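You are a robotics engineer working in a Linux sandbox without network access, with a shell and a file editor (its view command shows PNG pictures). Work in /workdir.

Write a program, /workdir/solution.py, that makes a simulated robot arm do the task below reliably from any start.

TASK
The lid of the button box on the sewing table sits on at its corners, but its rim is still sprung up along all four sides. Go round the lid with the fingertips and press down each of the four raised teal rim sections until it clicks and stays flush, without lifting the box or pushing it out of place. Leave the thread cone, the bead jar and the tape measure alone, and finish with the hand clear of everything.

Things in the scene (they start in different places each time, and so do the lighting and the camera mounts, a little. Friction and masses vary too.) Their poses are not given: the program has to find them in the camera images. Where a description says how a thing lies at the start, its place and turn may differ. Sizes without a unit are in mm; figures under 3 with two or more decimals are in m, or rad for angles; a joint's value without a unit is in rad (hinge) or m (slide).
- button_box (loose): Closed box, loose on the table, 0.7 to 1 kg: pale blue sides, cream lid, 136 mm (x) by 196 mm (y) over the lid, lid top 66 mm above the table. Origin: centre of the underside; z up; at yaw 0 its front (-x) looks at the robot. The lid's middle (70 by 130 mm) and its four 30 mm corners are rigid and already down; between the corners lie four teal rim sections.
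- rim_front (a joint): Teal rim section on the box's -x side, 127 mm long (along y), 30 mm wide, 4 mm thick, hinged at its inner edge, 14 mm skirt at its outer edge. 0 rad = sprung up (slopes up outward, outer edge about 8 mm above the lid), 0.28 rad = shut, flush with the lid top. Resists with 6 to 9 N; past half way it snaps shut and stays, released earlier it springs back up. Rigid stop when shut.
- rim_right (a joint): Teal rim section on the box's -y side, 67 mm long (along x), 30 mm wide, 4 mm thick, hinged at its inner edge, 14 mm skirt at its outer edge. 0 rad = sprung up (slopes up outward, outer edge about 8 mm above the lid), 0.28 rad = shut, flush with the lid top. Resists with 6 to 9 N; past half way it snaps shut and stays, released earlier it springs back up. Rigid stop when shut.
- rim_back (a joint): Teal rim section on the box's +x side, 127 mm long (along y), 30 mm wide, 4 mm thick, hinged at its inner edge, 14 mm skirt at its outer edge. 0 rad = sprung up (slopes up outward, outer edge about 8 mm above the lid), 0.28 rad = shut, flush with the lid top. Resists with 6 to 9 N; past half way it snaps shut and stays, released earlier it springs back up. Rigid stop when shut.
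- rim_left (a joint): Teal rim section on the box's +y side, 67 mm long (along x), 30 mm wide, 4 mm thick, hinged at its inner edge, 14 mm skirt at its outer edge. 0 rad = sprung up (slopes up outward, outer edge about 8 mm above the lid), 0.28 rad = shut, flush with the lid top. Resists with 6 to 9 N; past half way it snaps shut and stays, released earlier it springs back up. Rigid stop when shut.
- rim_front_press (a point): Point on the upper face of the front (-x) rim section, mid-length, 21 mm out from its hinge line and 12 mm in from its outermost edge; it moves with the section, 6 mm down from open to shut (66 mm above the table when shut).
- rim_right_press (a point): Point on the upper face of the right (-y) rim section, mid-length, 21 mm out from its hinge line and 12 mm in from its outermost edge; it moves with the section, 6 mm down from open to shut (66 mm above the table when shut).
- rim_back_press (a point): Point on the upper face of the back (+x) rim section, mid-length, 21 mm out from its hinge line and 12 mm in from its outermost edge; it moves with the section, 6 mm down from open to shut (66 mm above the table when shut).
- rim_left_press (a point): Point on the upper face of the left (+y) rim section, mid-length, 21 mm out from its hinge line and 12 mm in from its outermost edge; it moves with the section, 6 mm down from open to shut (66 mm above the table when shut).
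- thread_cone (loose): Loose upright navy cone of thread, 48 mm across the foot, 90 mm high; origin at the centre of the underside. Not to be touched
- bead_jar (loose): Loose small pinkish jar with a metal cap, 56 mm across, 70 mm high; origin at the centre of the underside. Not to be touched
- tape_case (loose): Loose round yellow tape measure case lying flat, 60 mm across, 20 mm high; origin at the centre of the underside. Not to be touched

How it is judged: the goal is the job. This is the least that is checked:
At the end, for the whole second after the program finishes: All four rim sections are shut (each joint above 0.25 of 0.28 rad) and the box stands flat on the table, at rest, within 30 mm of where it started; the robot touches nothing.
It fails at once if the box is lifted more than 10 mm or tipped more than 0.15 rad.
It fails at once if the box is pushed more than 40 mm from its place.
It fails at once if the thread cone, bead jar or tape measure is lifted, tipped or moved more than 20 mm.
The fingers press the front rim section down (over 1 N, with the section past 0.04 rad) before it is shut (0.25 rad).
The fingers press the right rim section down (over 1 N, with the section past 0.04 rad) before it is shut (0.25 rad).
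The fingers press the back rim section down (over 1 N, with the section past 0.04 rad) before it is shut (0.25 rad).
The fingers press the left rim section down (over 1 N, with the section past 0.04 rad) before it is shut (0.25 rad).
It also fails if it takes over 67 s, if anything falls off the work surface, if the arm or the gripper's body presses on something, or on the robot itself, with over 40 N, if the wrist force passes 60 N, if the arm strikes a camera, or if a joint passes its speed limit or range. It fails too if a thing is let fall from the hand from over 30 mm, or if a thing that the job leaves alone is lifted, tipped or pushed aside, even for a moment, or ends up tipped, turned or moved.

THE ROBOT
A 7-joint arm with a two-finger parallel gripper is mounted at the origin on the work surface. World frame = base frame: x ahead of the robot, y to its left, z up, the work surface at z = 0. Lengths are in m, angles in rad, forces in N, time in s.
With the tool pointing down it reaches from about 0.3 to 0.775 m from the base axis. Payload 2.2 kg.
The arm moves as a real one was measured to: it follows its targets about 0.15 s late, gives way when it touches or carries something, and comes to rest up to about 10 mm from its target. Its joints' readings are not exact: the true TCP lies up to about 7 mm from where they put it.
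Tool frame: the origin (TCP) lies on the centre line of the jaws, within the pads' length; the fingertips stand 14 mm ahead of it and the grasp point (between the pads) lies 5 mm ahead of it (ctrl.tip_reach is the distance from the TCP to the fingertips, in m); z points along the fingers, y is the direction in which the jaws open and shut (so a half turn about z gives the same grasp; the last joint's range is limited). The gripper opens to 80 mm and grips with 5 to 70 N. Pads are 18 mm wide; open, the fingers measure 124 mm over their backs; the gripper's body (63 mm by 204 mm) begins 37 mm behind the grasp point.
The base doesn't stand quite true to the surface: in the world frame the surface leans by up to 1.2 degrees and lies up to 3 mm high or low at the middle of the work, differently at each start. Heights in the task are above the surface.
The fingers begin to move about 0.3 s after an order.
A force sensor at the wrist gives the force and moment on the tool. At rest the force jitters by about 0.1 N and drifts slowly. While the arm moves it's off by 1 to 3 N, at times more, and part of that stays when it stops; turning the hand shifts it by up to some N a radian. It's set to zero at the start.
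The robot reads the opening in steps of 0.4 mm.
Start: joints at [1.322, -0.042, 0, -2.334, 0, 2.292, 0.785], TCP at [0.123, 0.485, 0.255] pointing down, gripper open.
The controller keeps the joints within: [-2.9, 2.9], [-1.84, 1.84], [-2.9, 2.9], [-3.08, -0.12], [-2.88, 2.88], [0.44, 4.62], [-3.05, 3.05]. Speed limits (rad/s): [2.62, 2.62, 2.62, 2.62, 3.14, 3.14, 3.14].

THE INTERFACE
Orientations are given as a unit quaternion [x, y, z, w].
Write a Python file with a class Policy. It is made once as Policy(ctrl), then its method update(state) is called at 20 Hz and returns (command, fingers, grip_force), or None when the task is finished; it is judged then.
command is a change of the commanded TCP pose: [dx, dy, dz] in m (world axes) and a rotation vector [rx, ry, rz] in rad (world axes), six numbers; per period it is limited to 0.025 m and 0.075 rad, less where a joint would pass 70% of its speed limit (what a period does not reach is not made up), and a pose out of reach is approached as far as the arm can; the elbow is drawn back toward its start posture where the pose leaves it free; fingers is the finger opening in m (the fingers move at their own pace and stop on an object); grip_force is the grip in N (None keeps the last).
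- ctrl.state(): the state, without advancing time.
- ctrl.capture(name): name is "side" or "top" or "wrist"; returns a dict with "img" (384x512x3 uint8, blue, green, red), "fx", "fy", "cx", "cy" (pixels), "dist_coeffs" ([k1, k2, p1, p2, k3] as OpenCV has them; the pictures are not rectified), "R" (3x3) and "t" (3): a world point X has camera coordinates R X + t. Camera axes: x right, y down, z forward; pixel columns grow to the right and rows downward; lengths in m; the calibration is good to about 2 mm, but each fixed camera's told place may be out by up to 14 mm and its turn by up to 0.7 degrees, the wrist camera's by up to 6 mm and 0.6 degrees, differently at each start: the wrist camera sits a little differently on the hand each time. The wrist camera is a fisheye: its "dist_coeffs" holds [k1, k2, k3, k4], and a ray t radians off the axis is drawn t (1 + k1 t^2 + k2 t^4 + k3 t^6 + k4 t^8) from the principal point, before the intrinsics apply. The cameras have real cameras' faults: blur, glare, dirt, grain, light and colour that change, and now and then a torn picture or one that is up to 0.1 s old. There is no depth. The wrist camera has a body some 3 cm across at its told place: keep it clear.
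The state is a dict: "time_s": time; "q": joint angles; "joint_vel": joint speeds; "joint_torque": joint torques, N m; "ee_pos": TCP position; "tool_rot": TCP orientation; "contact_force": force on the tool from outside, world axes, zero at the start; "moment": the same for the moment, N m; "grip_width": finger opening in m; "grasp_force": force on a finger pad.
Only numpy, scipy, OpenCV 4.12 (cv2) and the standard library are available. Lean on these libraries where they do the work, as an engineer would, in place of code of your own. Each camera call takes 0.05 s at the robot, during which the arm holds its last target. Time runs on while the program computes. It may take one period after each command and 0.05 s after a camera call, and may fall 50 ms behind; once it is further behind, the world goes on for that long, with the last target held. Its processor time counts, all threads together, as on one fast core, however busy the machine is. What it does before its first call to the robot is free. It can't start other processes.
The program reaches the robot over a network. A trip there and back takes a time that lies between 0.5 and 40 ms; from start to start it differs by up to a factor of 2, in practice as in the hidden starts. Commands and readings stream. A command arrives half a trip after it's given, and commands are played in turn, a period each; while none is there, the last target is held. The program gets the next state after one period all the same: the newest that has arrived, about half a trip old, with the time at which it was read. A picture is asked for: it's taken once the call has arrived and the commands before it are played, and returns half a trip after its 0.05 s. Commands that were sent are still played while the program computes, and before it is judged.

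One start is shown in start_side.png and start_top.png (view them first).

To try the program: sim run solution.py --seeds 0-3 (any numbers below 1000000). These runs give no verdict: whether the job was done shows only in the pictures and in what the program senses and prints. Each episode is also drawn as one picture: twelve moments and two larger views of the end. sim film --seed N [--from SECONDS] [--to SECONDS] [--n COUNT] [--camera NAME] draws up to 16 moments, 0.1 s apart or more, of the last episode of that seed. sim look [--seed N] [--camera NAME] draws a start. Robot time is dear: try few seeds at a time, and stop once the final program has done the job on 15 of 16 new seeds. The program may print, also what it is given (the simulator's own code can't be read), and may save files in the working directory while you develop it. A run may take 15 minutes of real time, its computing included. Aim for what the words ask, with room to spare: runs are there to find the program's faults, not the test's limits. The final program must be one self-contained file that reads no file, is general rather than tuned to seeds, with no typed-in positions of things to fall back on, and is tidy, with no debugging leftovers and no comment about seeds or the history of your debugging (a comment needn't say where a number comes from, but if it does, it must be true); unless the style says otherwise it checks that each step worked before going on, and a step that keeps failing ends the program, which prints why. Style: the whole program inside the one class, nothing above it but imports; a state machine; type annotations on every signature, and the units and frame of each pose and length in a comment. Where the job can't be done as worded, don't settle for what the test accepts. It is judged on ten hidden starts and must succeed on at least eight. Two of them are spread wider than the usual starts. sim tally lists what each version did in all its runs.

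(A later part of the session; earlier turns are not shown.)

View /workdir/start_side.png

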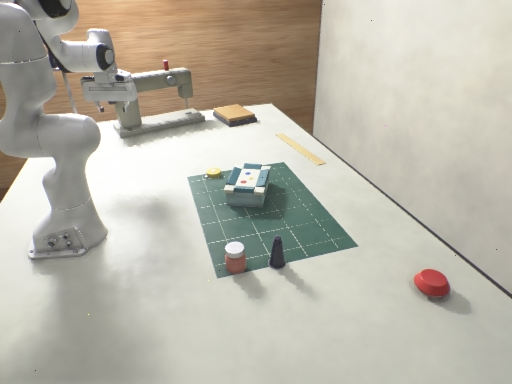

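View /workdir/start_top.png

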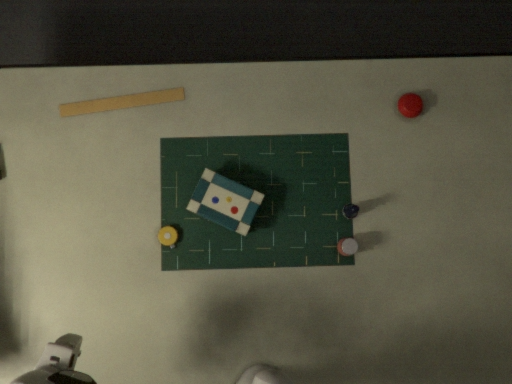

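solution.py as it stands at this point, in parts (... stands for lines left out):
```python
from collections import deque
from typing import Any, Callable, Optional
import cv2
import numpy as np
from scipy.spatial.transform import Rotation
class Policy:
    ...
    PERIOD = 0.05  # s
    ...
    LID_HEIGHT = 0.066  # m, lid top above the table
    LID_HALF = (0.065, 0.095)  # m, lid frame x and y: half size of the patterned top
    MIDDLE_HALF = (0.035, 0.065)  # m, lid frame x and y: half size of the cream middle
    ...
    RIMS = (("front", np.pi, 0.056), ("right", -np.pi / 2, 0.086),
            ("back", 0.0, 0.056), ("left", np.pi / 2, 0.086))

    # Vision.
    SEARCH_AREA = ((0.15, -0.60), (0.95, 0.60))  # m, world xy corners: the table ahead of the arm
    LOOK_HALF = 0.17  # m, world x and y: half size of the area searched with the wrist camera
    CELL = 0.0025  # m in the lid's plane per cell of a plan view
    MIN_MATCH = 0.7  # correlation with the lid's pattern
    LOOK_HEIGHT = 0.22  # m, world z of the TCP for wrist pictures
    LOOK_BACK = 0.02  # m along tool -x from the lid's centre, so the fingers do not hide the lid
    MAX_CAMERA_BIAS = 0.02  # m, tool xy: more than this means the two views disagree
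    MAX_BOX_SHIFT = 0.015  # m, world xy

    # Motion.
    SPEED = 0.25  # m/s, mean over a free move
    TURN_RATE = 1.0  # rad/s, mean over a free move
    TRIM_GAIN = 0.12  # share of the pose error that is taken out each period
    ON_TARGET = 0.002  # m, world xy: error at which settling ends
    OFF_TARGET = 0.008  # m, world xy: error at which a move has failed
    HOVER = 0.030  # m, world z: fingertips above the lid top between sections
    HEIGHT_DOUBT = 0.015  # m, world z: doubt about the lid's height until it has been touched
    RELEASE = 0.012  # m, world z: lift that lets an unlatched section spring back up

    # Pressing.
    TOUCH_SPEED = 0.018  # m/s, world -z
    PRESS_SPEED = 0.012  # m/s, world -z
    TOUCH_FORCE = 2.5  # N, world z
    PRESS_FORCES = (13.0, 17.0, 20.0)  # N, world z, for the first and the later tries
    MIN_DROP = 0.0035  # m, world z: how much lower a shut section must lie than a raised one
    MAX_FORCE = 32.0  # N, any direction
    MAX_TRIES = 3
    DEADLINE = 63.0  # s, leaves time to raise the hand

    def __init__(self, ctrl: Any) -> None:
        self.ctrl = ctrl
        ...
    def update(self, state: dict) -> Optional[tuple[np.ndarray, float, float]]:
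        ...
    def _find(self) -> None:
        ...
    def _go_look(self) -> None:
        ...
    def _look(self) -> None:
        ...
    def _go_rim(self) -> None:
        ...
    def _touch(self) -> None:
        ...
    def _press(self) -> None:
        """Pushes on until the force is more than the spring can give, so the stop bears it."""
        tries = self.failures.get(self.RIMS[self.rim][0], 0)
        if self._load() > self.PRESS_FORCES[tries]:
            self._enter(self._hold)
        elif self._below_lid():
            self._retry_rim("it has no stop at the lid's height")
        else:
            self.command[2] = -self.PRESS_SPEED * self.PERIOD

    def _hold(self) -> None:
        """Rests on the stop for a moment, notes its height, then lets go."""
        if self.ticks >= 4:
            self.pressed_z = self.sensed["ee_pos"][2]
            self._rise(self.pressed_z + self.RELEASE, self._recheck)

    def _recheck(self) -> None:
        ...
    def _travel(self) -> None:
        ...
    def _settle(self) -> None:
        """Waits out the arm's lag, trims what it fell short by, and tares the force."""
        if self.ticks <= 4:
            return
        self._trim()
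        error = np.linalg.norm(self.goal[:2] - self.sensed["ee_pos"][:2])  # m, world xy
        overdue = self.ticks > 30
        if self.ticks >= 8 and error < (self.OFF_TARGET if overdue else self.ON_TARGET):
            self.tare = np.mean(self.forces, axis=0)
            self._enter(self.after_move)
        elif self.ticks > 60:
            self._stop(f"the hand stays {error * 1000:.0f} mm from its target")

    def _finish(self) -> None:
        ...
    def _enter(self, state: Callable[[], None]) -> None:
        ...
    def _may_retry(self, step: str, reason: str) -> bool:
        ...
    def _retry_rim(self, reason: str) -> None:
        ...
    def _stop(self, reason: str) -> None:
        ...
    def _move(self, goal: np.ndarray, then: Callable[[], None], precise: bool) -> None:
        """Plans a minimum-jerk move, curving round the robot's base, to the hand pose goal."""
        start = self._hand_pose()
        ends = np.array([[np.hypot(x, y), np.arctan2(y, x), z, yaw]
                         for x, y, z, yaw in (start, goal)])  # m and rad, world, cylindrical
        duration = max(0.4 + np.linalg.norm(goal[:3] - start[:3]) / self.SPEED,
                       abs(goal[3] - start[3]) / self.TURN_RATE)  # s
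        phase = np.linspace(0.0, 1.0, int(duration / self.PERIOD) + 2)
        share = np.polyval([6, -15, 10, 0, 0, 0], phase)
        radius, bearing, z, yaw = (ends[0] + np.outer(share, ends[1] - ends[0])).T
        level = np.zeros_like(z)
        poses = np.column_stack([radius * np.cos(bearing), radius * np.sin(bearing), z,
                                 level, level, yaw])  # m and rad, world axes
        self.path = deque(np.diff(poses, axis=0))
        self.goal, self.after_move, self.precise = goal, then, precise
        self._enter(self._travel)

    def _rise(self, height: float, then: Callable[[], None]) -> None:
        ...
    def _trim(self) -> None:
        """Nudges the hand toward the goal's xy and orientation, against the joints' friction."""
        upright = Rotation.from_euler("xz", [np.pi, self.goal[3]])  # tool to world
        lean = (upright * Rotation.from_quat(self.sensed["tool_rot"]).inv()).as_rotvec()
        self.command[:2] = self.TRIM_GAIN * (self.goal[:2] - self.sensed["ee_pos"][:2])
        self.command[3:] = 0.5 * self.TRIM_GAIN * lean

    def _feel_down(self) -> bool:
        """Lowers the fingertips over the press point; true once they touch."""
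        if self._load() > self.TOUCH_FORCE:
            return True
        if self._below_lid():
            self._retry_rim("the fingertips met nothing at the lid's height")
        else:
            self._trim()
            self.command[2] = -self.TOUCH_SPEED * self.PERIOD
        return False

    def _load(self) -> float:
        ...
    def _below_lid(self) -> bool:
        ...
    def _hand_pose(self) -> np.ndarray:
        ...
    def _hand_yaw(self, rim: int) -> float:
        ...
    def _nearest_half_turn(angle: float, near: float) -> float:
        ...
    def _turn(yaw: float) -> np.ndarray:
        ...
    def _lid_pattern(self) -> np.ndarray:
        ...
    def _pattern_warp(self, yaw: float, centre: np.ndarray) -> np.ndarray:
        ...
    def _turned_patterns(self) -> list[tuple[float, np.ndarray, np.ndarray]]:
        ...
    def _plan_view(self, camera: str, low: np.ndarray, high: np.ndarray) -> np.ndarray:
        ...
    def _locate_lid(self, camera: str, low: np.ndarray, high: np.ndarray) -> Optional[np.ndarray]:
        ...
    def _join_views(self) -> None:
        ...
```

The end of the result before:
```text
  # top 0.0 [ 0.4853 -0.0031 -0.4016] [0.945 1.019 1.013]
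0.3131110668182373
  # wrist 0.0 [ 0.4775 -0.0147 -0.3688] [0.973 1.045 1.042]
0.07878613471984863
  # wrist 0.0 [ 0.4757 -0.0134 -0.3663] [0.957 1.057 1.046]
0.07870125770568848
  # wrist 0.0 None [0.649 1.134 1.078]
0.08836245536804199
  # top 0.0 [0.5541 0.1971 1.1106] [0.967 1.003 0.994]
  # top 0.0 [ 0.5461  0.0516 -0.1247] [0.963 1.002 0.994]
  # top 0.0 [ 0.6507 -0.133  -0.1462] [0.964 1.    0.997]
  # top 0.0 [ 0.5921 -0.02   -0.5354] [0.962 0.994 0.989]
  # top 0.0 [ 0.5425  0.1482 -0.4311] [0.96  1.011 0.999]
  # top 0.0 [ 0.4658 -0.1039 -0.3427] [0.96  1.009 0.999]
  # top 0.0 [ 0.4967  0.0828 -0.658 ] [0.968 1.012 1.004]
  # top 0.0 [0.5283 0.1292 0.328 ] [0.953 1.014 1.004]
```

```bash
cd /workdir; cat solution.py tail.py > dev.py; sim run dev.py --seeds 0-1; python3 -c "import matplotlib; print('mpl')"
```

```text
seed 0: ran (44.7 s, 0.28 s of it while the program computed)
  peaks (forces smoothed over 0.04 s; joint_speed as a share of its limit): {'wrist_N': 16.77, 'joint_speed': 0.55}
  printed:
      # top 0.0 [ 0.4853 -0.0031 -0.4017] [0.945 1.019 1.013]
      # wrist 4.0 [ 0.4795 -0.0167 -0.3675] [0.973 1.047 1.038]
      # wrist 6.4 [ 0.4745 -0.0096 -0.3696] [0.97  1.048 1.043]
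    front: shut, stays 7.2 mm down
    right: shut, stays 8.7 mm down
    back: shut, stays 7.9 mm down
    left: shut, stays 6.4 mm down
      # wrist 43.2 [ 0.4854 -0.0166 -0.3697] [0.972 1.046 1.041]
    the box is 5.5 mm from where it started
    4 of 4 rim sections are shut; the hand is raised
      # data/r_481_-10.pkl bias [-0.00662404 -0.00114373]
seed 1: ran (45.45 s, 0.29 s of it while the program computed)
  peaks (forces smoothed over 0.04 s; joint_speed as a share of its limit): {'wrist_N': 16.5, 'joint_speed': 0.56}
  printed:
      # top 0.0 [0.5424 0.2262 1.1032] [0.966 1.012 1.001]
      # wrist 3.7 [0.5615 0.196  1.1283] [0.962 1.048 1.034]
      # wrist 6.3 [0.5524 0.1999 1.1277] [0.967 1.044 1.027]
    front: shut, stays 8.6 mm down
    right: shut, stays 8.6 mm down
    back: shut, stays 7.2 mm down
    left: shut, stays 7.6 mm down
      # wrist 43.9 [0.566  0.1975 1.13  ] [0.963 1.029 1.018]
    the box is 4.5 mm from where it started
    4 of 4 rim sections are shut; the hand is raised
      # data/r_559_203.pkl bias [-0.00532892  0.00528055]
seed 0 drawn, picture: /workdir/pics/film_3_0.png
seed 1 drawn, picture: /workdir/pics/film_3_1.png
2 run
Traceback (most recent call last):
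  File "<string>", line 1, in <module>
    import matplotlib; print('mpl')
    ^^^^^^^^^^^^^^^^^
ModuleNotFoundError: No module named 'matplotlib'
```

View /workdir/pics/film_3_0.png

```bash
cd /workdir; cat > tr.py <<'E'
import pickle,sys,numpy as np
np.set_printoptions(precision=1,suppress=True,linewidth=160,floatmode='fixed')
L,C=pickle.load(open(sys.argv[1],'rb'))
for i,s in enumerate(L):
    if float(sys.argv[2])<s['time_s']<float(sys.argv[3]) and i%2==0:
        print('%.2f'%s['time_s'],s['n'],(s['ee_pos'][:2]-s['goal'][:2])*1e3,'z %.1f tz %.1f'%(s['ee_pos'][2]*1e3,s['target'][2]*1e3),s['contact_force']-s['tare'])
E
python3 tr.py data/r_481_-10.pkl 7.5 24; python3 -c "
import pickle,cv2,numpy as np
R=[]
for f in ('r_481_-10','r_559_203'):
    L,C=pickle.load(open(f'data/{f}.pkl','rb'));R.append(np.hstack([C[i][1]['img'] for i in (4,7,10)]))
cv2.imwrite('m.png',np.vstack(R))"
```

View /workdir/m.png

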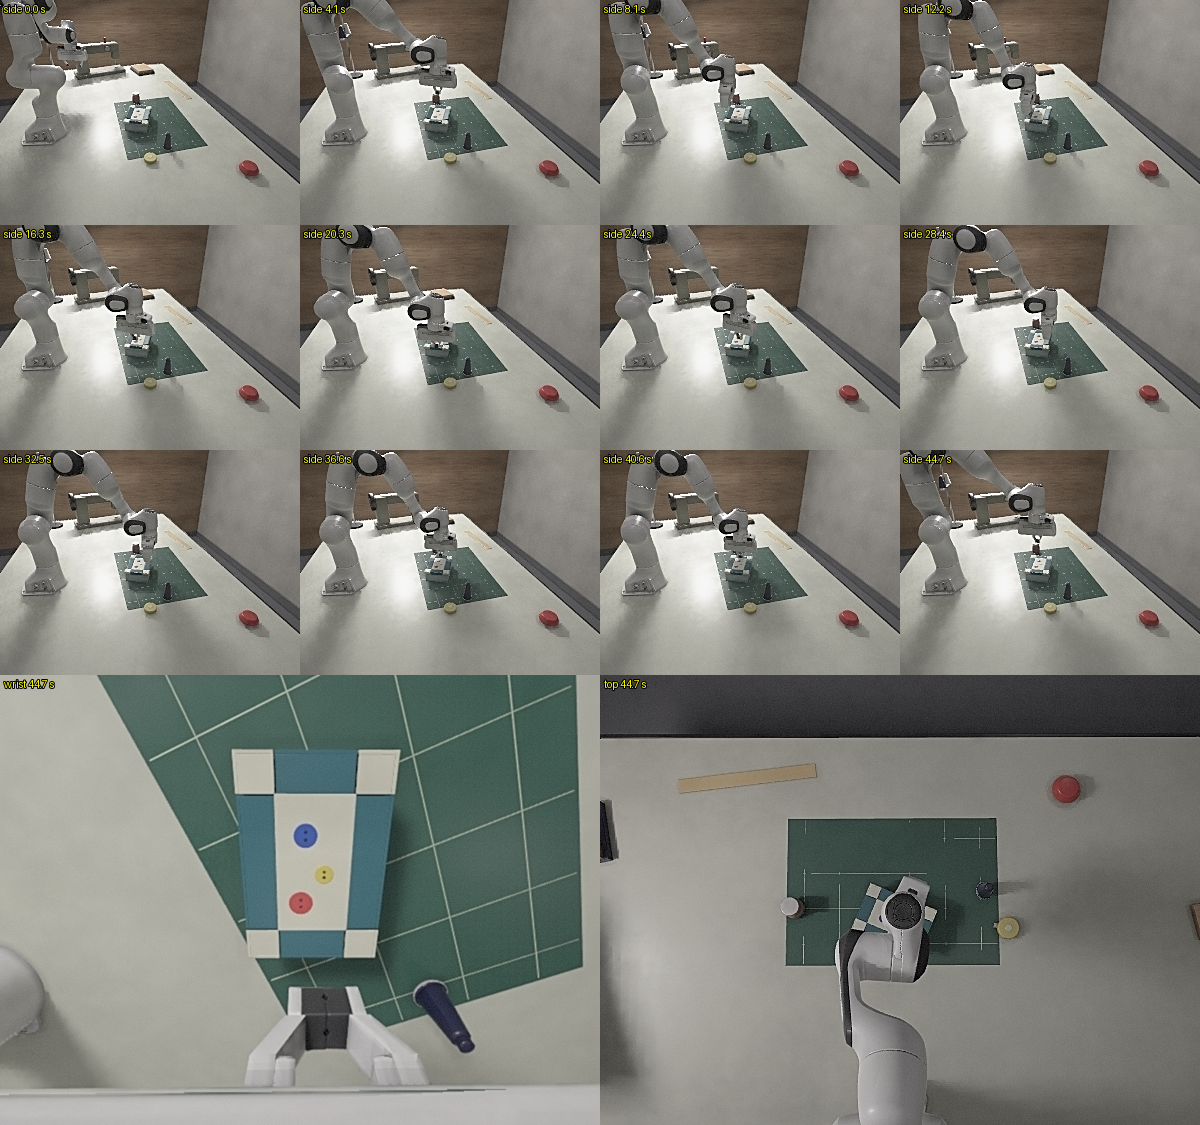

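```text
7.52 _settle [-5.6 -1.7] z 132.8 tz 128.0 [-0.7 -0.1 -1.1]
7.62 _settle [-5.7 -0.9] z 126.6 tz 128.0 [-0.3 -0.3 -0.9]
7.72 _settle [-4.8 -0.9] z 126.3 tz 128.0 [ 0.2 -0.3 -0.0]
7.82 _settle [-4.4 -1.1] z 126.5 tz 128.0 [-0.1 -0.3  0.1]
7.92 _settle [-4.1 -1.1] z 126.6 tz 128.0 [-0.1 -0.1  0.3]
8.02 _settle [-3.6 -1.0] z 126.9 tz 128.0 [-0.3 -0.6  0.2]
8.12 _settle [-2.8 -0.8] z 127.3 tz 128.0 [-0.3 -0.4  0.3]
8.22 _settle [-2.1 -0.7] z 127.8 tz 128.0 [-0.4 -0.5  0.4]
8.32 _touch [-1.5 -0.6] z 128.1 tz 127.1 [-0.1 -0.2  0.1]
8.42 _touch [-1.1 -0.4] z 128.4 tz 125.3 [-0.2 -0.2  0.2]
8.52 _touch [-0.9 -0.2] z 128.5 tz 123.5 [-0.1 -0.2  0.0]
8.62 _touch [-0.8 -0.0] z 128.3 tz 121.7 [-0.1 -0.5  0.1]
8.72 _touch [-0.7  0.1] z 127.2 tz 119.9 [ 0.0 -0.3  0.5]
8.82 _touch [-0.7  0.2] z 125.3 tz 118.1 [-0.1 -0.0 -0.2]
8.92 _touch [-0.8  0.2] z 123.1 tz 116.3 [-0.2 -0.2  0.2]
9.02 _touch [-0.8  0.3] z 121.1 tz 114.5 [-0.3 -0.4  0.2]
9.12 _touch [-0.7  0.3] z 119.3 tz 112.7 [-0.3 -0.6  0.1]
9.22 _touch [-0.7  0.3] z 117.6 tz 110.9 [-0.2 -0.6  0.1]
9.32 _touch [-0.7  0.3] z 115.9 tz 109.1 [ 0.0 -0.2  0.1]
9.42 _touch [-0.7  0.3] z 114.1 tz 107.3 [-0.0 -0.3  0.1]
9.52 _touch [-0.6  0.2] z 112.4 tz 105.5 [-0.0 -0.3 -0.2]
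9.62 _touch [-0.4  0.1] z 110.7 tz 103.7 [ 0.3 -0.4  0.2]
9.72 _touch [-0.2  0.0] z 108.9 tz 101.9 [-0.2 -0.6 -0.2]
9.82 _touch [-0.1  0.0] z 107.1 tz 100.1 [ 0.2 -0.4  0.0]
9.92 _touch [-0.0  0.0] z 105.3 tz 98.3 [-0.0 -0.3  0.3]
10.02 _touch [0.0 0.0] z 103.5 tz 96.5 [-0.3 -0.3 -0.1]
10.12 _touch [0.1 0.0] z 101.7 tz 94.7 [ 0.3 -0.1  0.0]
10.22 _touch [0.0 0.0] z 99.9 tz 92.9 [-0.2 -0.2  0.0]
10.32 _touch [0.1 0.0] z 98.2 tz 91.1 [ 0.1 -0.5  0.1]
10.42 _touch [ 0.0 -0.0] z 96.4 tz 89.3 [-0.0 -0.1  0.3]
10.52 _touch [ 0.0 -0.0] z 94.6 tz 87.5 [-0.0 -0.1  0.0]
10.62 _touch [0.0 0.0] z 92.9 tz 85.7 [-0.6 -0.2  2.5]
10.72 _press [0.1 0.0] z 92.5 tz 85.1 [-2.1 -0.3  6.0]
10.82 _press [0.1 0.1] z 92.5 tz 83.9 [-2.3 -0.2  5.8]
10.92 _press [0.1 0.1] z 92.4 tz 82.7 [-2.2 -0.2  6.3]
11.02 _press [0.1 0.1] z 92.1 tz 81.5 [-2.4 -0.2  6.2]
11.12 _press [-0.3  0.2] z 91.0 tz 80.3 [-2.8 -0.2  4.7]
11.22 _press [-0.8  0.5] z 88.6 tz 79.1 [-0.9  0.3  0.3]
11.32 _press [-0.7  0.3] z 85.3 tz 77.9 [-2.6  0.8  6.8]
11.42 _press [0.2 0.4] z 85.3 tz 76.7 [-2.8 -0.1  7.0]
11.52 _press [0.2 0.4] z 85.3 tz 75.5 [-3.1  0.1  6.6]
11.62 _press [0.2 0.4] z 85.3 tz 74.3 [-3.3  0.1  7.6]
11.72 _press [0.2 0.4] z 85.2 tz 73.1 [-3.9  0.1  9.1]
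11.82 _press [0.2 0.4] z 85.2 tz 71.9 [-4.4 -0.0 10.6]
11.92 _press [0.2 0.4] z 85.2 tz 70.7 [-4.1  0.1 11.3]
12.02 _press [0.6 0.4] z 85.1 tz 69.5 [-4.5 -0.1 12.8]
12.12 _press [0.9 0.4] z 85.0 tz 68.9 [-4.8  0.0 14.5]
12.22 _hold [1.1 0.4] z 85.0 tz 68.9 [-5.2  0.1 15.7]
12.32 _hold [1.2 0.4] z 85.0 tz 68.9 [-5.2  0.2 15.5]
12.42 _travel [1.3 0.4] z 85.0 tz 70.2 [-5.3  0.2 15.5]
12.52 _travel [1.3 0.4] z 85.0 tz 76.1 [-5.2  0.2 15.6]
12.62 _travel [1.3 0.4] z 85.0 tz 85.4 [-5.3  0.2 15.7]
12.72 _travel [1.8 0.4] z 85.3 tz 93.4 [-3.1  0.1  6.6]
12.82 _travel [2.5 0.4] z 85.7 tz 96.8 [-0.5 -0.1 -0.4]
12.92 _recheck [5.5 0.5] z 87.8 tz 96.1 [ 0.1 -0.5 -0.3]
13.02 _recheck [7.7 0.5] z 90.7 tz 94.3 [ 0.2 -0.6 -0.1]
13.12 _recheck [8.4 0.5] z 91.9 tz 92.5 [ 0.4 -0.1  0.5]
13.22 _recheck [7.2 0.4] z 91.3 tz 90.7 [ 0.3 -0.3  0.3]
13.32 _recheck [4.6 0.2] z 89.9 tz 88.9 [-0.0 -0.5  0.1]
13.42 _recheck [2.1 0.1] z 88.5 tz 87.1 [-0.2  0.2  0.2]
13.52 _recheck [0.2 0.1] z 87.5 tz 85.3 [-0.3  0.3  0.1]
13.62 _recheck [-1.0  0.0] z 86.8 tz 83.5 [-0.0 -0.1 -0.2]
13.72 _recheck [-1.8  0.0] z 86.4 tz 81.7 [ 0.1 -0.2 -0.2]
13.82 _recheck [-2.3 -0.0] z 85.9 tz 79.9 [ 0.3 -0.4  0.1]
13.92 _recheck [-2.6 -0.0] z 85.2 tz 78.1 [-1.3  0.1  5.1]
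14.02 _travel [-2.6 -0.0] z 85.2 tz 78.4 [-0.9  0.1  5.6]
14.12 _travel [-2.6 -0.0] z 85.2 tz 82.9 [-1.0  0.0  5.5]
14.22 _travel [-2.6 -0.0] z 85.2 tz 93.5 [-1.1  0.1  5.5]
14.32 _travel [-2.4 -0.0] z 85.4 tz 105.7 [-2.4  0.1  2.8]
14.42 _travel [-0.2  0.1] z 87.6 tz 113.6 [ 0.1 -0.3 -0.9]
14.52 _travel [3.1 0.3] z 95.1 tz 115.2 [ 0.4  0.2 -0.2]
14.62 _travel [-16.5 100.9] z 105.2 tz 115.2 [ 0.2 -0.5  0.3]
14.72 _travel [-16.3 101.0] z 112.1 tz 115.3 [ 0.1 -0.3  0.8]
14.82 _travel [-17.2 100.9] z 113.5 tz 115.7 [-0.1 -0.1  0.5]
14.92 _travel [-18.3 100.4] z 112.9 tz 116.3 [-0.0 -0.3 -0.3]
15.02 _travel [-18.4  98.6] z 112.8 tz 117.3 [-0.2  0.1 -0.5]
15.12 _travel [-18.3  94.5] z 112.8 tz 118.6 [-0.1  1.0  0.2]
15.22 _travel [-17.5  87.9] z 113.3 tz 120.2 [ 0.2  1.2 -0.4]
15.32 _travel [-15.5  79.1] z 114.7 tz 121.9 [-0.4  1.7 -0.5]
15.42 _travel [-13.1  68.5] z 116.8 tz 123.6 [0.1 1.9 0.9]
15.52 _travel [-10.7  56.8] z 119.1 tz 125.3 [-0.5  2.7  0.1]
15.62 _travel [-8.8 44.9] z 121.3 tz 126.9 [1.4 3.4 0.6]
15.72 _travel [-7.4 33.3] z 123.5 tz 128.1 [-0.0  4.2  0.7]
15.82 _travel [-6.3 22.6] z 125.5 tz 129.1 [-0.7  4.7  0.1]
15.92 _travel [-5.6 13.7] z 127.2 tz 129.8 [-0.6  5.5 -0.5]
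16.02 _travel [-5.2  7.1] z 128.5 tz 130.1 [-2.1  5.1  0.2]
16.12 _travel [-5.0  3.0] z 129.3 tz 130.2 [-2.0  5.7  0.4]
16.22 _settle [-4.9  1.2] z 129.7 tz 130.2 [-2.5  5.8  0.2]
16.32 _settle [-4.8  1.0] z 129.8 tz 130.2 [-2.8  6.2  0.3]
16.42 _settle [-4.7  1.5] z 129.8 tz 130.2 [-3.0  6.0  0.1]
16.52 _settle [-4.7  1.7] z 129.8 tz 130.2 [-2.7  6.4  0.1]
16.62 _settle [-4.4  1.7] z 130.0 tz 130.2 [-2.9  6.2 -0.2]
16.72 _settle [-3.7  1.5] z 130.6 tz 130.2 [-3.0  6.7 -0.1]
16.82 _settle [-2.8  1.3] z 131.4 tz 130.2 [-2.8  6.4 -0.0]
16.92 _settle [-2.1  1.0] z 132.0 tz 130.2 [-2.7  6.1 -0.0]
17.02 _settle [-1.6  0.7] z 132.4 tz 130.2 [-0.2 -0.0  0.2]
17.12 _touch [-1.2  0.4] z 132.4 tz 128.4 [-0.1  0.3  0.4]
17.22 _touch [-0.8  0.3] z 132.2 tz 126.6 [-0.2  0.2  0.0]
17.32 _touch [-0.8  0.2] z 131.0 tz 124.8 [-0.4  0.1  0.1]
17.42 _touch [-1.0  0.2] z 129.2 tz 123.0 [-0.4 -0.0 -0.3]
17.52 _touch [-1.2  0.3] z 127.3 tz 121.2 [-0.4  0.1 -0.5]
17.62 _touch [-1.2  0.2] z 125.5 tz 119.4 [-0.5  0.3 -0.4]
17.72 _touch [-1.2  0.2] z 123.8 tz 117.6 [-0.9  0.6 -0.1]
17.82 _touch [-1.3  0.3] z 122.2 tz 115.8 [-0.5  0.4  0.1]
17.92 _touch [-1.4  0.3] z 120.6 tz 114.0 [-0.3  0.6 -0.0]
18.02 _touch [-1.6  0.3] z 119.0 tz 112.2 [-0.5  0.4  0.1]
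18.12 _touch [-1.8  0.3] z 117.4 tz 110.4 [-0.2  0.4  0.2]
18.22 _touch [-1.6  0.3] z 115.9 tz 108.6 [-0.6 -0.0  0.0]
18.32 _touch [-1.2  0.2] z 114.1 tz 106.8 [-0.3  0.0  0.1]
18.42 _touch [-0.9  0.1] z 112.3 tz 105.0 [-0.6  0.1  0.3]
18.52 _touch [-0.5  0.0] z 110.4 tz 103.2 [-0.5  0.1  0.3]
18.62 _touch [-0.1 -0.0] z 108.5 tz 101.4 [-0.6  0.5  0.2]
18.72 _touch [ 0.2 -0.1] z 106.8 tz 99.6 [-0.6  0.3  0.1]
18.82 _touch [ 0.4 -0.2] z 105.0 tz 97.8 [-0.6  0.8  0.0]
18.92 _touch [ 0.6 -0.2] z 103.2 tz 96.0 [-0.1  0.2  0.1]
19.02 _touch [ 0.7 -0.2] z 101.4 tz 94.2 [-0.3 -0.1 -0.1]
19.12 _touch [ 0.8 -0.2] z 99.6 tz 92.4 [-0.4  0.3  0.4]
19.22 _touch [ 0.8 -0.2] z 97.7 tz 90.6 [-0.5  0.6  0.3]
19.32 _touch [ 0.8 -0.2] z 96.0 tz 88.8 [-0.6  0.2 -0.1]
19.42 _touch [ 0.8 -0.2] z 94.1 tz 87.0 [-0.5  0.3 -0.1]
19.52 _touch [ 0.9 -0.3] z 93.0 tz 86.1 [-2.1  0.4  4.4]
19.62 _press [ 1.1 -0.4] z 93.1 tz 84.9 [-1.9  0.7  4.5]
19.72 _press [ 1.1 -0.4] z 93.0 tz 83.7 [-2.2  0.5  5.0]
19.82 _press [ 1.1 -0.5] z 92.5 tz 82.5 [-2.3 -0.4  4.9]
19.92 _press [ 1.0 -0.7] z 91.3 tz 81.3 [-1.8 -1.0  3.9]
20.02 _press [ 0.8 -1.0] z 89.2 tz 80.1 [-0.6 -0.4  1.2]
20.12 _press [ 0.3 -0.9] z 86.1 tz 78.9 [-0.4  0.4  0.1]
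20.22 _press [ 0.4 -0.9] z 84.3 tz 77.7 [-2.6  0.4  6.8]
20.32 _press [ 0.6 -1.0] z 84.4 tz 76.5 [-1.9  0.3  4.0]
20.42 _press [ 0.6 -1.0] z 84.4 tz 75.3 [-2.0  0.3  4.6]
20.52 _press [ 0.6 -1.0] z 84.3 tz 74.1 [-2.6  0.4  6.0]
20.62 _press [ 0.6 -1.0] z 84.3 tz 72.9 [-3.0  0.6  7.4]
20.72 _press [ 0.8 -1.0] z 84.2 tz 71.7 [-3.1  0.5  8.6]
20.82 _press [ 1.0 -1.0] z 84.2 tz 70.5 [-3.5  0.5 10.1]
20.92 _press [ 1.1 -1.1] z 84.1 tz 69.3 [-4.1  0.4 11.3]
21.02 _press [ 1.2 -1.1] z 84.1 tz 68.1 [-4.4  0.5 12.7]
21.12 _press [ 1.3 -1.1] z 84.0 tz 67.5 [-4.7  0.5 13.9]
21.22 _hold [ 1.4 -1.1] z 84.0 tz 67.5 [-4.9  0.4 15.4]
21.32 _hold [ 1.4 -1.2] z 84.0 tz 67.5 [-5.1  0.6 15.2]
21.42 _travel [ 1.4 -1.1] z 84.0 tz 68.8 [-5.1  0.6 15.3]
21.52 _travel [ 1.4 -1.2] z 84.0 tz 74.8 [-5.0  0.5 15.3]
21.62 _travel [ 1.4 -1.1] z 84.0 tz 84.2 [-5.0  0.6 15.2]
21.72 _travel [ 1.6 -1.2] z 84.3 tz 92.3 [-3.1  0.5  7.6]
21.82 _travel [ 2.1 -1.3] z 84.7 tz 95.8 [-0.5  0.6 -0.1]
21.92 _recheck [ 4.2 -1.7] z 86.7 tz 95.1 [-0.4  0.5  0.4]
22.02 _recheck [ 6.1 -2.1] z 90.0 tz 93.3 [-0.2  0.5  0.2]
22.12 _recheck [ 6.9 -2.2] z 91.6 tz 91.5 [-0.4  0.3  0.4]
22.22 _recheck [ 5.8 -2.0] z 90.9 tz 89.7 [-0.4  0.4  0.1]
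22.32 _recheck [ 3.4 -1.6] z 89.5 tz 87.9 [-0.2  0.7  0.2]
22.42 _recheck [ 1.2 -1.1] z 88.2 tz 86.1 [-0.5  0.5 -0.1]
22.52 _recheck [-0.4 -0.8] z 87.2 tz 84.3 [-0.4  0.7  0.1]
22.62 _recheck [-1.5 -0.5] z 86.6 tz 82.5 [-0.6  0.2  0.1]
22.72 _recheck [-2.2 -0.4] z 86.2 tz 80.7 [-0.3  0.2 -0.1]
22.82 _recheck [-2.7 -0.3] z 85.5 tz 78.9 [-0.1  0.7 -0.0]
22.92 _recheck [-3.3 -0.2] z 84.3 tz 77.1 [-0.3  0.4  6.0]
23.02 _travel [-3.2 -0.2] z 84.3 tz 77.3 [-1.7  0.6  5.6]
23.12 _travel [-3.2 -0.2] z 84.3 tz 81.9 [-1.7  0.6  5.3]
23.22 _travel [-3.2 -0.2] z 84.3 tz 92.5 [-1.9  0.7  5.3]
23.32 _travel [-2.7 -0.3] z 84.6 tz 104.8 [-0.7  0.4 -0.1]
23.42 _travel [ 0.3 -0.9] z 87.2 tz 112.6 [-0.4  0.6 -0.7]
23.52 _travel [ 3.7 -1.6] z 94.9 tz 114.3 [-0.3  0.8 -0.6]
23.62 _travel [-78.0 -61.9] z 105.0 tz 114.3 [-0.4  0.2  0.1]
23.72 _travel [-77.8 -61.9] z 111.8 tz 114.4 [-0.6  0.2  1.2]
23.82 _travel [-78.6 -61.7] z 113.1 tz 114.7 [-0.1  0.2  0.1]
23.92 _travel [-79.5 -61.6] z 112.5 tz 115.4 [-0.6  0.2 -0.5]
```

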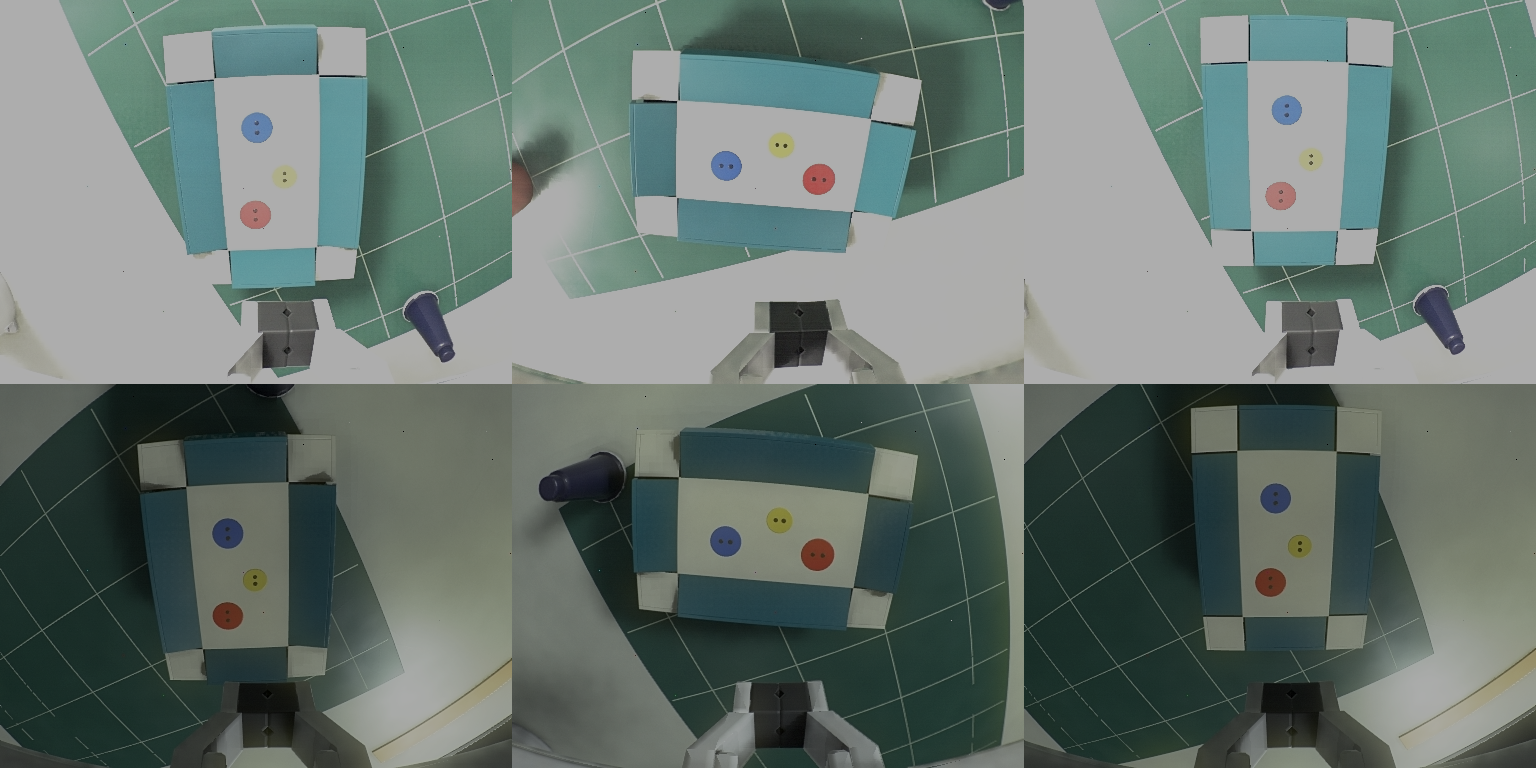

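```bash
cd /workdir; python3 - <<'E'
s=open('solution.py').read()
def r(a,b):
    global s
    assert s.count(a)==1,a
    s=s.replace(a,b)
r("LOOK_HEIGHT = 0.22","LOOK_HEIGHT = 0.24")
r("    TRIM_GAIN =","    LAG = 5  # periods that the arm is given to catch up after a free move\n    TRIM_GAIN =")
r("(13.0, 17.0, 20.0)","(12.0, 16.0, 20.0)")
r("    MIN_DROP =","    GIVE = 0.00025  # m per N each period, world xy: giving way to sideways force\n    MIN_DROP =")
r("""            self.command[2] = -self.PRESS_SPEED""","""            self._give_way()
            self.command[2] = -self.PRESS_SPEED""")
r("""        if self.ticks >= 4:
""","""        self._give_way()
        if self.ticks >= 4:
""")
r('''"""Waits out the arm's lag, trims what it fell short by, and tares the force."""
        if self.ticks <= 4:
            return
''','''"""Trims what the arm fell short by, then tares the force."""
''')
r("self.ticks > 30","self.ticks > 25")
r("self.ticks >= 8 and","self.ticks >= 4 and")
r("""axis=0))
        self.goal,""","""axis=0))
        self.path.extend(np.zeros((self.LAG, 6)))
        self.goal,""")
r("""    def _feel_down(""",'''    def _give_way(self) -> None:
        """Yields to sideways force, so that the press stays vertical and does not drag the box."""
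        self.command[:2] = self.GIVE * (self.forces[-1] - self.tare)[:2]

    def _feel_down(''')
open('solution.py','w').write(s)
E
cat solution.py tail.py > dev.py; rm data/r_*; sim run dev.py --seeds 0,3; python3 tr.py data/r_48*.pkl 10 19.5
```

```text
seed 0: ran (42.35 s, 0.28 s of it while the program computed)
  peaks (forces smoothed over 0.04 s; joint_speed as a share of its limit): {'wrist_N': 16.91, 'joint_speed': 0.55}
  printed:
      # top 0.0 [ 0.4853 -0.0031 -0.4017] [0.945 1.019 1.013]
      # wrist 4.0 [ 0.4796 -0.0173 -0.3682] [0.975 1.045 1.036]
      # wrist 6.2 [ 0.4749 -0.0107 -0.37  ] [0.971 1.045 1.039]
    front: shut, stays 7.1 mm down
    right: shut, stays 8.7 mm down
    back: shut, stays 7.7 mm down
    left: shut, stays 6.1 mm down
      # wrist 40.8 [ 0.4874 -0.0171 -0.3507] [0.973 1.047 1.04 ]
    the box is 7.6 mm from where it started
    4 of 4 rim sections are shut; the hand is raised
      # data/r_481_-11.pkl bias [-0.00629134 -0.00096693]
seed 3: ran (45.02 s, 0.28 s of it while the program computed)
  peaks (forces smoothed over 0.04 s; joint_speed as a share of its limit): {'wrist_N': 15.97, 'joint_speed': 0.5}
  printed:
      # top 0.0 [ 0.6314 -0.1128 -0.1087] [0.964 1.016 1.012]
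      # wrist 4.9 [ 0.6318 -0.1102 -0.0902] [0.967 1.036 1.027]
      # wrist 7.5 [ 0.6306 -0.1081 -0.0907] [0.968 1.037 1.02 ]
    front: shut, stays 7.9 mm down
    right: shut, stays 9.0 mm down
    back: shut, stays 6.8 mm down
    left: shut, stays 6.5 mm down
      # wrist 43.5 [ 0.6383 -0.1112 -0.0781] [0.97  1.033 1.03 ]
    the box is 6.4 mm from where it started
    4 of 4 rim sections are shut; the hand is raised
      # data/r_632_-108.pkl bias [-0.00182161  0.00037463]
seed 0 drawn, picture: /workdir/pics/film_5_0.png
seed 3 drawn, picture: /workdir/pics/film_5_3.png
2 run
10.02 _touch [-0.2  0.0] z 103.4 tz 96.4 [-0.3 -0.2 -0.1]
10.12 _touch [-0.1  0.0] z 101.6 tz 94.6 [ 0.3 -0.0  0.0]
10.22 _touch [ 0.0 -0.0] z 99.8 tz 92.8 [-0.1 -0.1 -0.0]
10.32 _touch [ 0.0 -0.0] z 98.0 tz 91.0 [ 0.1 -0.4  0.1]
10.42 _touch [ 0.0 -0.0] z 96.2 tz 89.2 [ 0.0 -0.0  0.3]
10.52 _touch [ 0.1 -0.0] z 94.5 tz 87.4 [ 0.0 -0.0 -0.0]
10.62 _touch [ 0.1 -0.0] z 92.7 tz 85.6 [-0.5 -0.1  2.5]
10.72 _press [0.2 0.0] z 92.3 tz 85.0 [-2.1 -0.2  6.0]
10.82 _press [0.2 0.0] z 92.3 tz 83.8 [-2.2 -0.1  5.8]
10.92 _press [0.1 0.0] z 92.3 tz 82.6 [-2.1 -0.1  6.3]
11.02 _press [-0.0  0.1] z 91.9 tz 81.4 [-1.8 -0.0  6.1]
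11.12 _press [-0.5  0.3] z 90.7 tz 80.2 [-1.7 -0.0  4.1]
11.22 _press [-1.2  0.6] z 88.1 tz 79.0 [-0.4  0.3 -0.3]
11.32 _press [-1.6  0.5] z 84.9 tz 77.8 [-7.6 -0.6 21.5]
11.42 _press [-1.2  0.5] z 85.2 tz 76.6 [-2.5  0.2  7.8]
11.52 _press [-1.3  0.5] z 85.1 tz 75.4 [-2.8  0.2 11.4]
11.62 _press [-1.4  0.6] z 85.0 tz 74.8 [-4.0  0.1 16.1]
11.72 _hold [-1.4  0.6] z 84.9 tz 74.8 [-3.2 -0.0 16.9]
11.82 _hold [-1.5  0.6] z 84.9 tz 74.8 [-2.2 -0.0 16.2]
11.92 _travel [-1.6  0.6] z 84.9 tz 76.1 [-0.8  0.0 15.9]
12.02 _travel [-1.7  0.7] z 84.9 tz 81.8 [-0.4 -0.0 14.9]
12.12 _travel [-1.6  0.7] z 85.0 tz 89.9 [ 0.5  0.1 10.5]
12.22 _travel [-1.5  0.7] z 85.3 tz 95.6 [1.7 0.1 2.4]
12.32 _travel [-2.0  0.7] z 85.7 tz 96.9 [ 0.1  0.1 -0.6]
12.42 _travel [-2.1  0.7] z 87.8 tz 96.9 [-0.5  0.3 -0.3]
12.52 _travel [-2.0  0.7] z 90.6 tz 96.9 [0.4 0.2 0.0]
12.62 _recheck [-2.4  0.7] z 92.1 tz 96.0 [0.2 0.1 0.3]
12.72 _recheck [-3.0  0.7] z 92.2 tz 94.2 [ 0.2  0.0 -0.2]
12.82 _recheck [-3.3  0.6] z 92.1 tz 92.4 [ 0.3  0.1 -0.2]
12.92 _recheck [-3.6  0.5] z 91.9 tz 90.6 [ 0.3 -0.1 -0.0]
13.02 _recheck [-4.0  0.3] z 91.8 tz 88.8 [ 0.5 -0.2 -0.0]
13.12 _recheck [-4.2  0.1] z 91.6 tz 87.0 [ 0.3 -0.0  0.2]
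13.22 _recheck [-4.6  0.1] z 91.2 tz 85.2 [ 0.3 -0.2  0.3]
13.32 _recheck [-5.2  0.0] z 90.0 tz 83.4 [-0.1 -0.5  0.1]
13.42 _recheck [-4.9  0.0] z 88.4 tz 81.6 [-0.3  0.2  0.2]
13.52 _recheck [-3.9  0.0] z 86.8 tz 79.8 [-0.4  0.4  0.2]
13.62 _recheck [-2.6 -0.0] z 85.1 tz 78.0 [-5.9  0.1 14.4]
13.72 _recheck [-1.6  0.0] z 85.2 tz 76.2 [-4.2 -0.1  9.6]
13.82 _travel [-1.3  0.0] z 85.2 tz 76.4 [-3.4 -0.3  8.2]
13.92 _travel [-1.3  0.0] z 85.2 tz 80.2 [-3.7 -0.2  8.5]
14.02 _travel [-1.3  0.0] z 85.2 tz 89.7 [-3.7 -0.2  7.8]
14.12 _travel [-0.9  0.0] z 85.5 tz 101.7 [-0.3 -0.2 -0.4]
14.22 _travel [2.0 0.1] z 87.4 tz 111.2 [-0.1 -0.2 -0.7]
14.32 _travel [5.8 0.3] z 92.9 tz 115.0 [ 0.1 -0.1 -0.5]
14.42 _travel [8.0 0.5] z 101.9 tz 115.2 [ 0.8 -0.2 -0.0]
14.52 _travel [8.4 0.6] z 109.9 tz 115.2 [0.2 0.2 0.9]
14.62 _travel [8.0 0.6] z 113.3 tz 115.2 [ 0.1 -0.3  0.3]
14.72 _travel [-14.3 101.0] z 112.8 tz 115.2 [ 0.0 -0.2 -0.4]
14.82 _travel [-15.1 100.9] z 112.3 tz 115.3 [-0.0 -0.1 -0.3]
14.92 _travel [-15.2 100.9] z 112.3 tz 115.3 [ 0.2 -0.2 -0.3]
15.02 _travel [-15.2 100.5] z 112.3 tz 115.4 [-0.0 -0.0 -0.4]
15.12 _travel [-15.2  98.7] z 112.3 tz 115.5 [-0.0  0.7  0.1]
15.22 _travel [-15.1  94.6] z 112.2 tz 115.7 [ 0.4  0.8 -0.3]
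15.32 _travel [-14.8  88.0] z 112.5 tz 115.9 [-0.4  1.2 -0.6]
15.42 _travel [-13.4  79.1] z 113.4 tz 116.2 [0.1 1.4 0.7]
15.52 _travel [-11.8  68.6] z 114.8 tz 116.4 [-0.4  2.1  0.0]
15.62 _travel [-10.3  57.1] z 116.4 tz 116.6 [1.6 2.8 0.5]
15.72 _travel [-9.2 45.3] z 117.9 tz 116.8 [0.4 3.7 0.6]
15.82 _travel [-8.4 33.8] z 119.2 tz 117.0 [-0.2  4.2  0.2]
15.92 _travel [-7.7 23.3] z 119.8 tz 117.1 [-0.0  5.2 -0.6]
16.02 _travel [-7.1 14.4] z 119.8 tz 117.2 [-1.7  4.8  0.1]
16.12 _travel [-6.7  7.6] z 119.5 tz 117.3 [-1.5  5.5  0.3]
16.22 _travel [-6.4  3.3] z 119.3 tz 117.3 [-2.2  5.6  0.1]
16.32 _travel [-6.1  1.3] z 119.2 tz 117.3 [-2.6  6.0  0.1]
16.42 _travel [-5.9  1.1] z 119.2 tz 117.3 [-2.9  5.9  0.0]
16.52 _travel [-5.8  1.5] z 119.2 tz 117.3 [-2.5  6.6  0.1]
16.62 _settle [-5.8  1.7] z 119.2 tz 117.3 [-2.5  6.3 -0.0]
16.72 _settle [-5.7  1.6] z 119.2 tz 117.3 [-2.8  6.8 -0.2]
16.82 _settle [-4.9  1.5] z 119.6 tz 117.3 [-2.7  6.4 -0.1]
16.92 _settle [-3.5  1.2] z 119.9 tz 117.3 [-2.6  6.1 -0.1]
17.02 _settle [-2.2  0.9] z 119.9 tz 117.3 [-2.9  6.2  0.2]
17.12 _touch [-1.1  0.7] z 119.7 tz 116.4 [-0.1  0.4  0.4]
17.22 _touch [-0.4  0.5] z 119.5 tz 114.6 [-0.2  0.2 -0.1]
17.32 _touch [-0.1  0.4] z 118.8 tz 112.8 [-0.3  0.2  0.1]
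17.42 _touch [-0.4  0.4] z 117.3 tz 111.0 [-0.4  0.1 -0.4]
17.52 _touch [-0.8  0.4] z 115.5 tz 109.2 [-0.4  0.2 -0.6]
17.62 _touch [-1.0  0.4] z 113.6 tz 107.4 [-0.5  0.4 -0.5]
17.72 _touch [-1.1  0.4] z 111.9 tz 105.6 [-0.9  0.7 -0.1]
17.82 _touch [-1.2  0.4] z 110.3 tz 103.8 [-0.6  0.4  0.1]
17.92 _touch [-1.3  0.4] z 108.7 tz 102.0 [-0.3  0.7 -0.1]
18.02 _touch [-1.4  0.5] z 107.1 tz 100.2 [-0.5  0.5 -0.0]
18.12 _touch [-1.6  0.5] z 105.5 tz 98.4 [-0.2  0.5  0.1]
18.22 _touch [-1.7  0.5] z 103.9 tz 96.6 [-0.7  0.0 -0.1]
18.32 _touch [-1.4  0.5] z 102.2 tz 94.8 [-0.4  0.1  0.0]
18.42 _touch [-1.0  0.4] z 100.5 tz 93.0 [-0.6  0.2  0.2]
18.52 _touch [-0.7  0.4] z 98.6 tz 91.2 [-0.5  0.2  0.2]
18.62 _touch [-0.4  0.4] z 96.7 tz 89.4 [-0.6  0.5 -0.0]
18.72 _touch [-0.1  0.3] z 94.9 tz 87.6 [-0.6  0.4  0.0]
18.82 _touch [0.2 0.3] z 93.2 tz 85.8 [-2.8  0.7  4.5]
18.92 _press [0.5 0.1] z 93.2 tz 85.2 [-1.8  0.9  4.0]
19.02 _press [0.8 0.0] z 93.1 tz 84.0 [-2.1  0.4  4.4]
19.12 _press [ 0.8 -0.0] z 92.7 tz 82.8 [-2.0  0.3  4.7]
19.22 _press [ 0.6 -0.3] z 91.7 tz 81.6 [-1.5  0.2  3.8]
19.32 _press [ 0.4 -0.7] z 89.7 tz 80.4 [-0.6 -0.5  1.4]
19.42 _press [-0.3 -0.7] z 86.7 tz 79.2 [-0.5  0.5 -0.2]
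```

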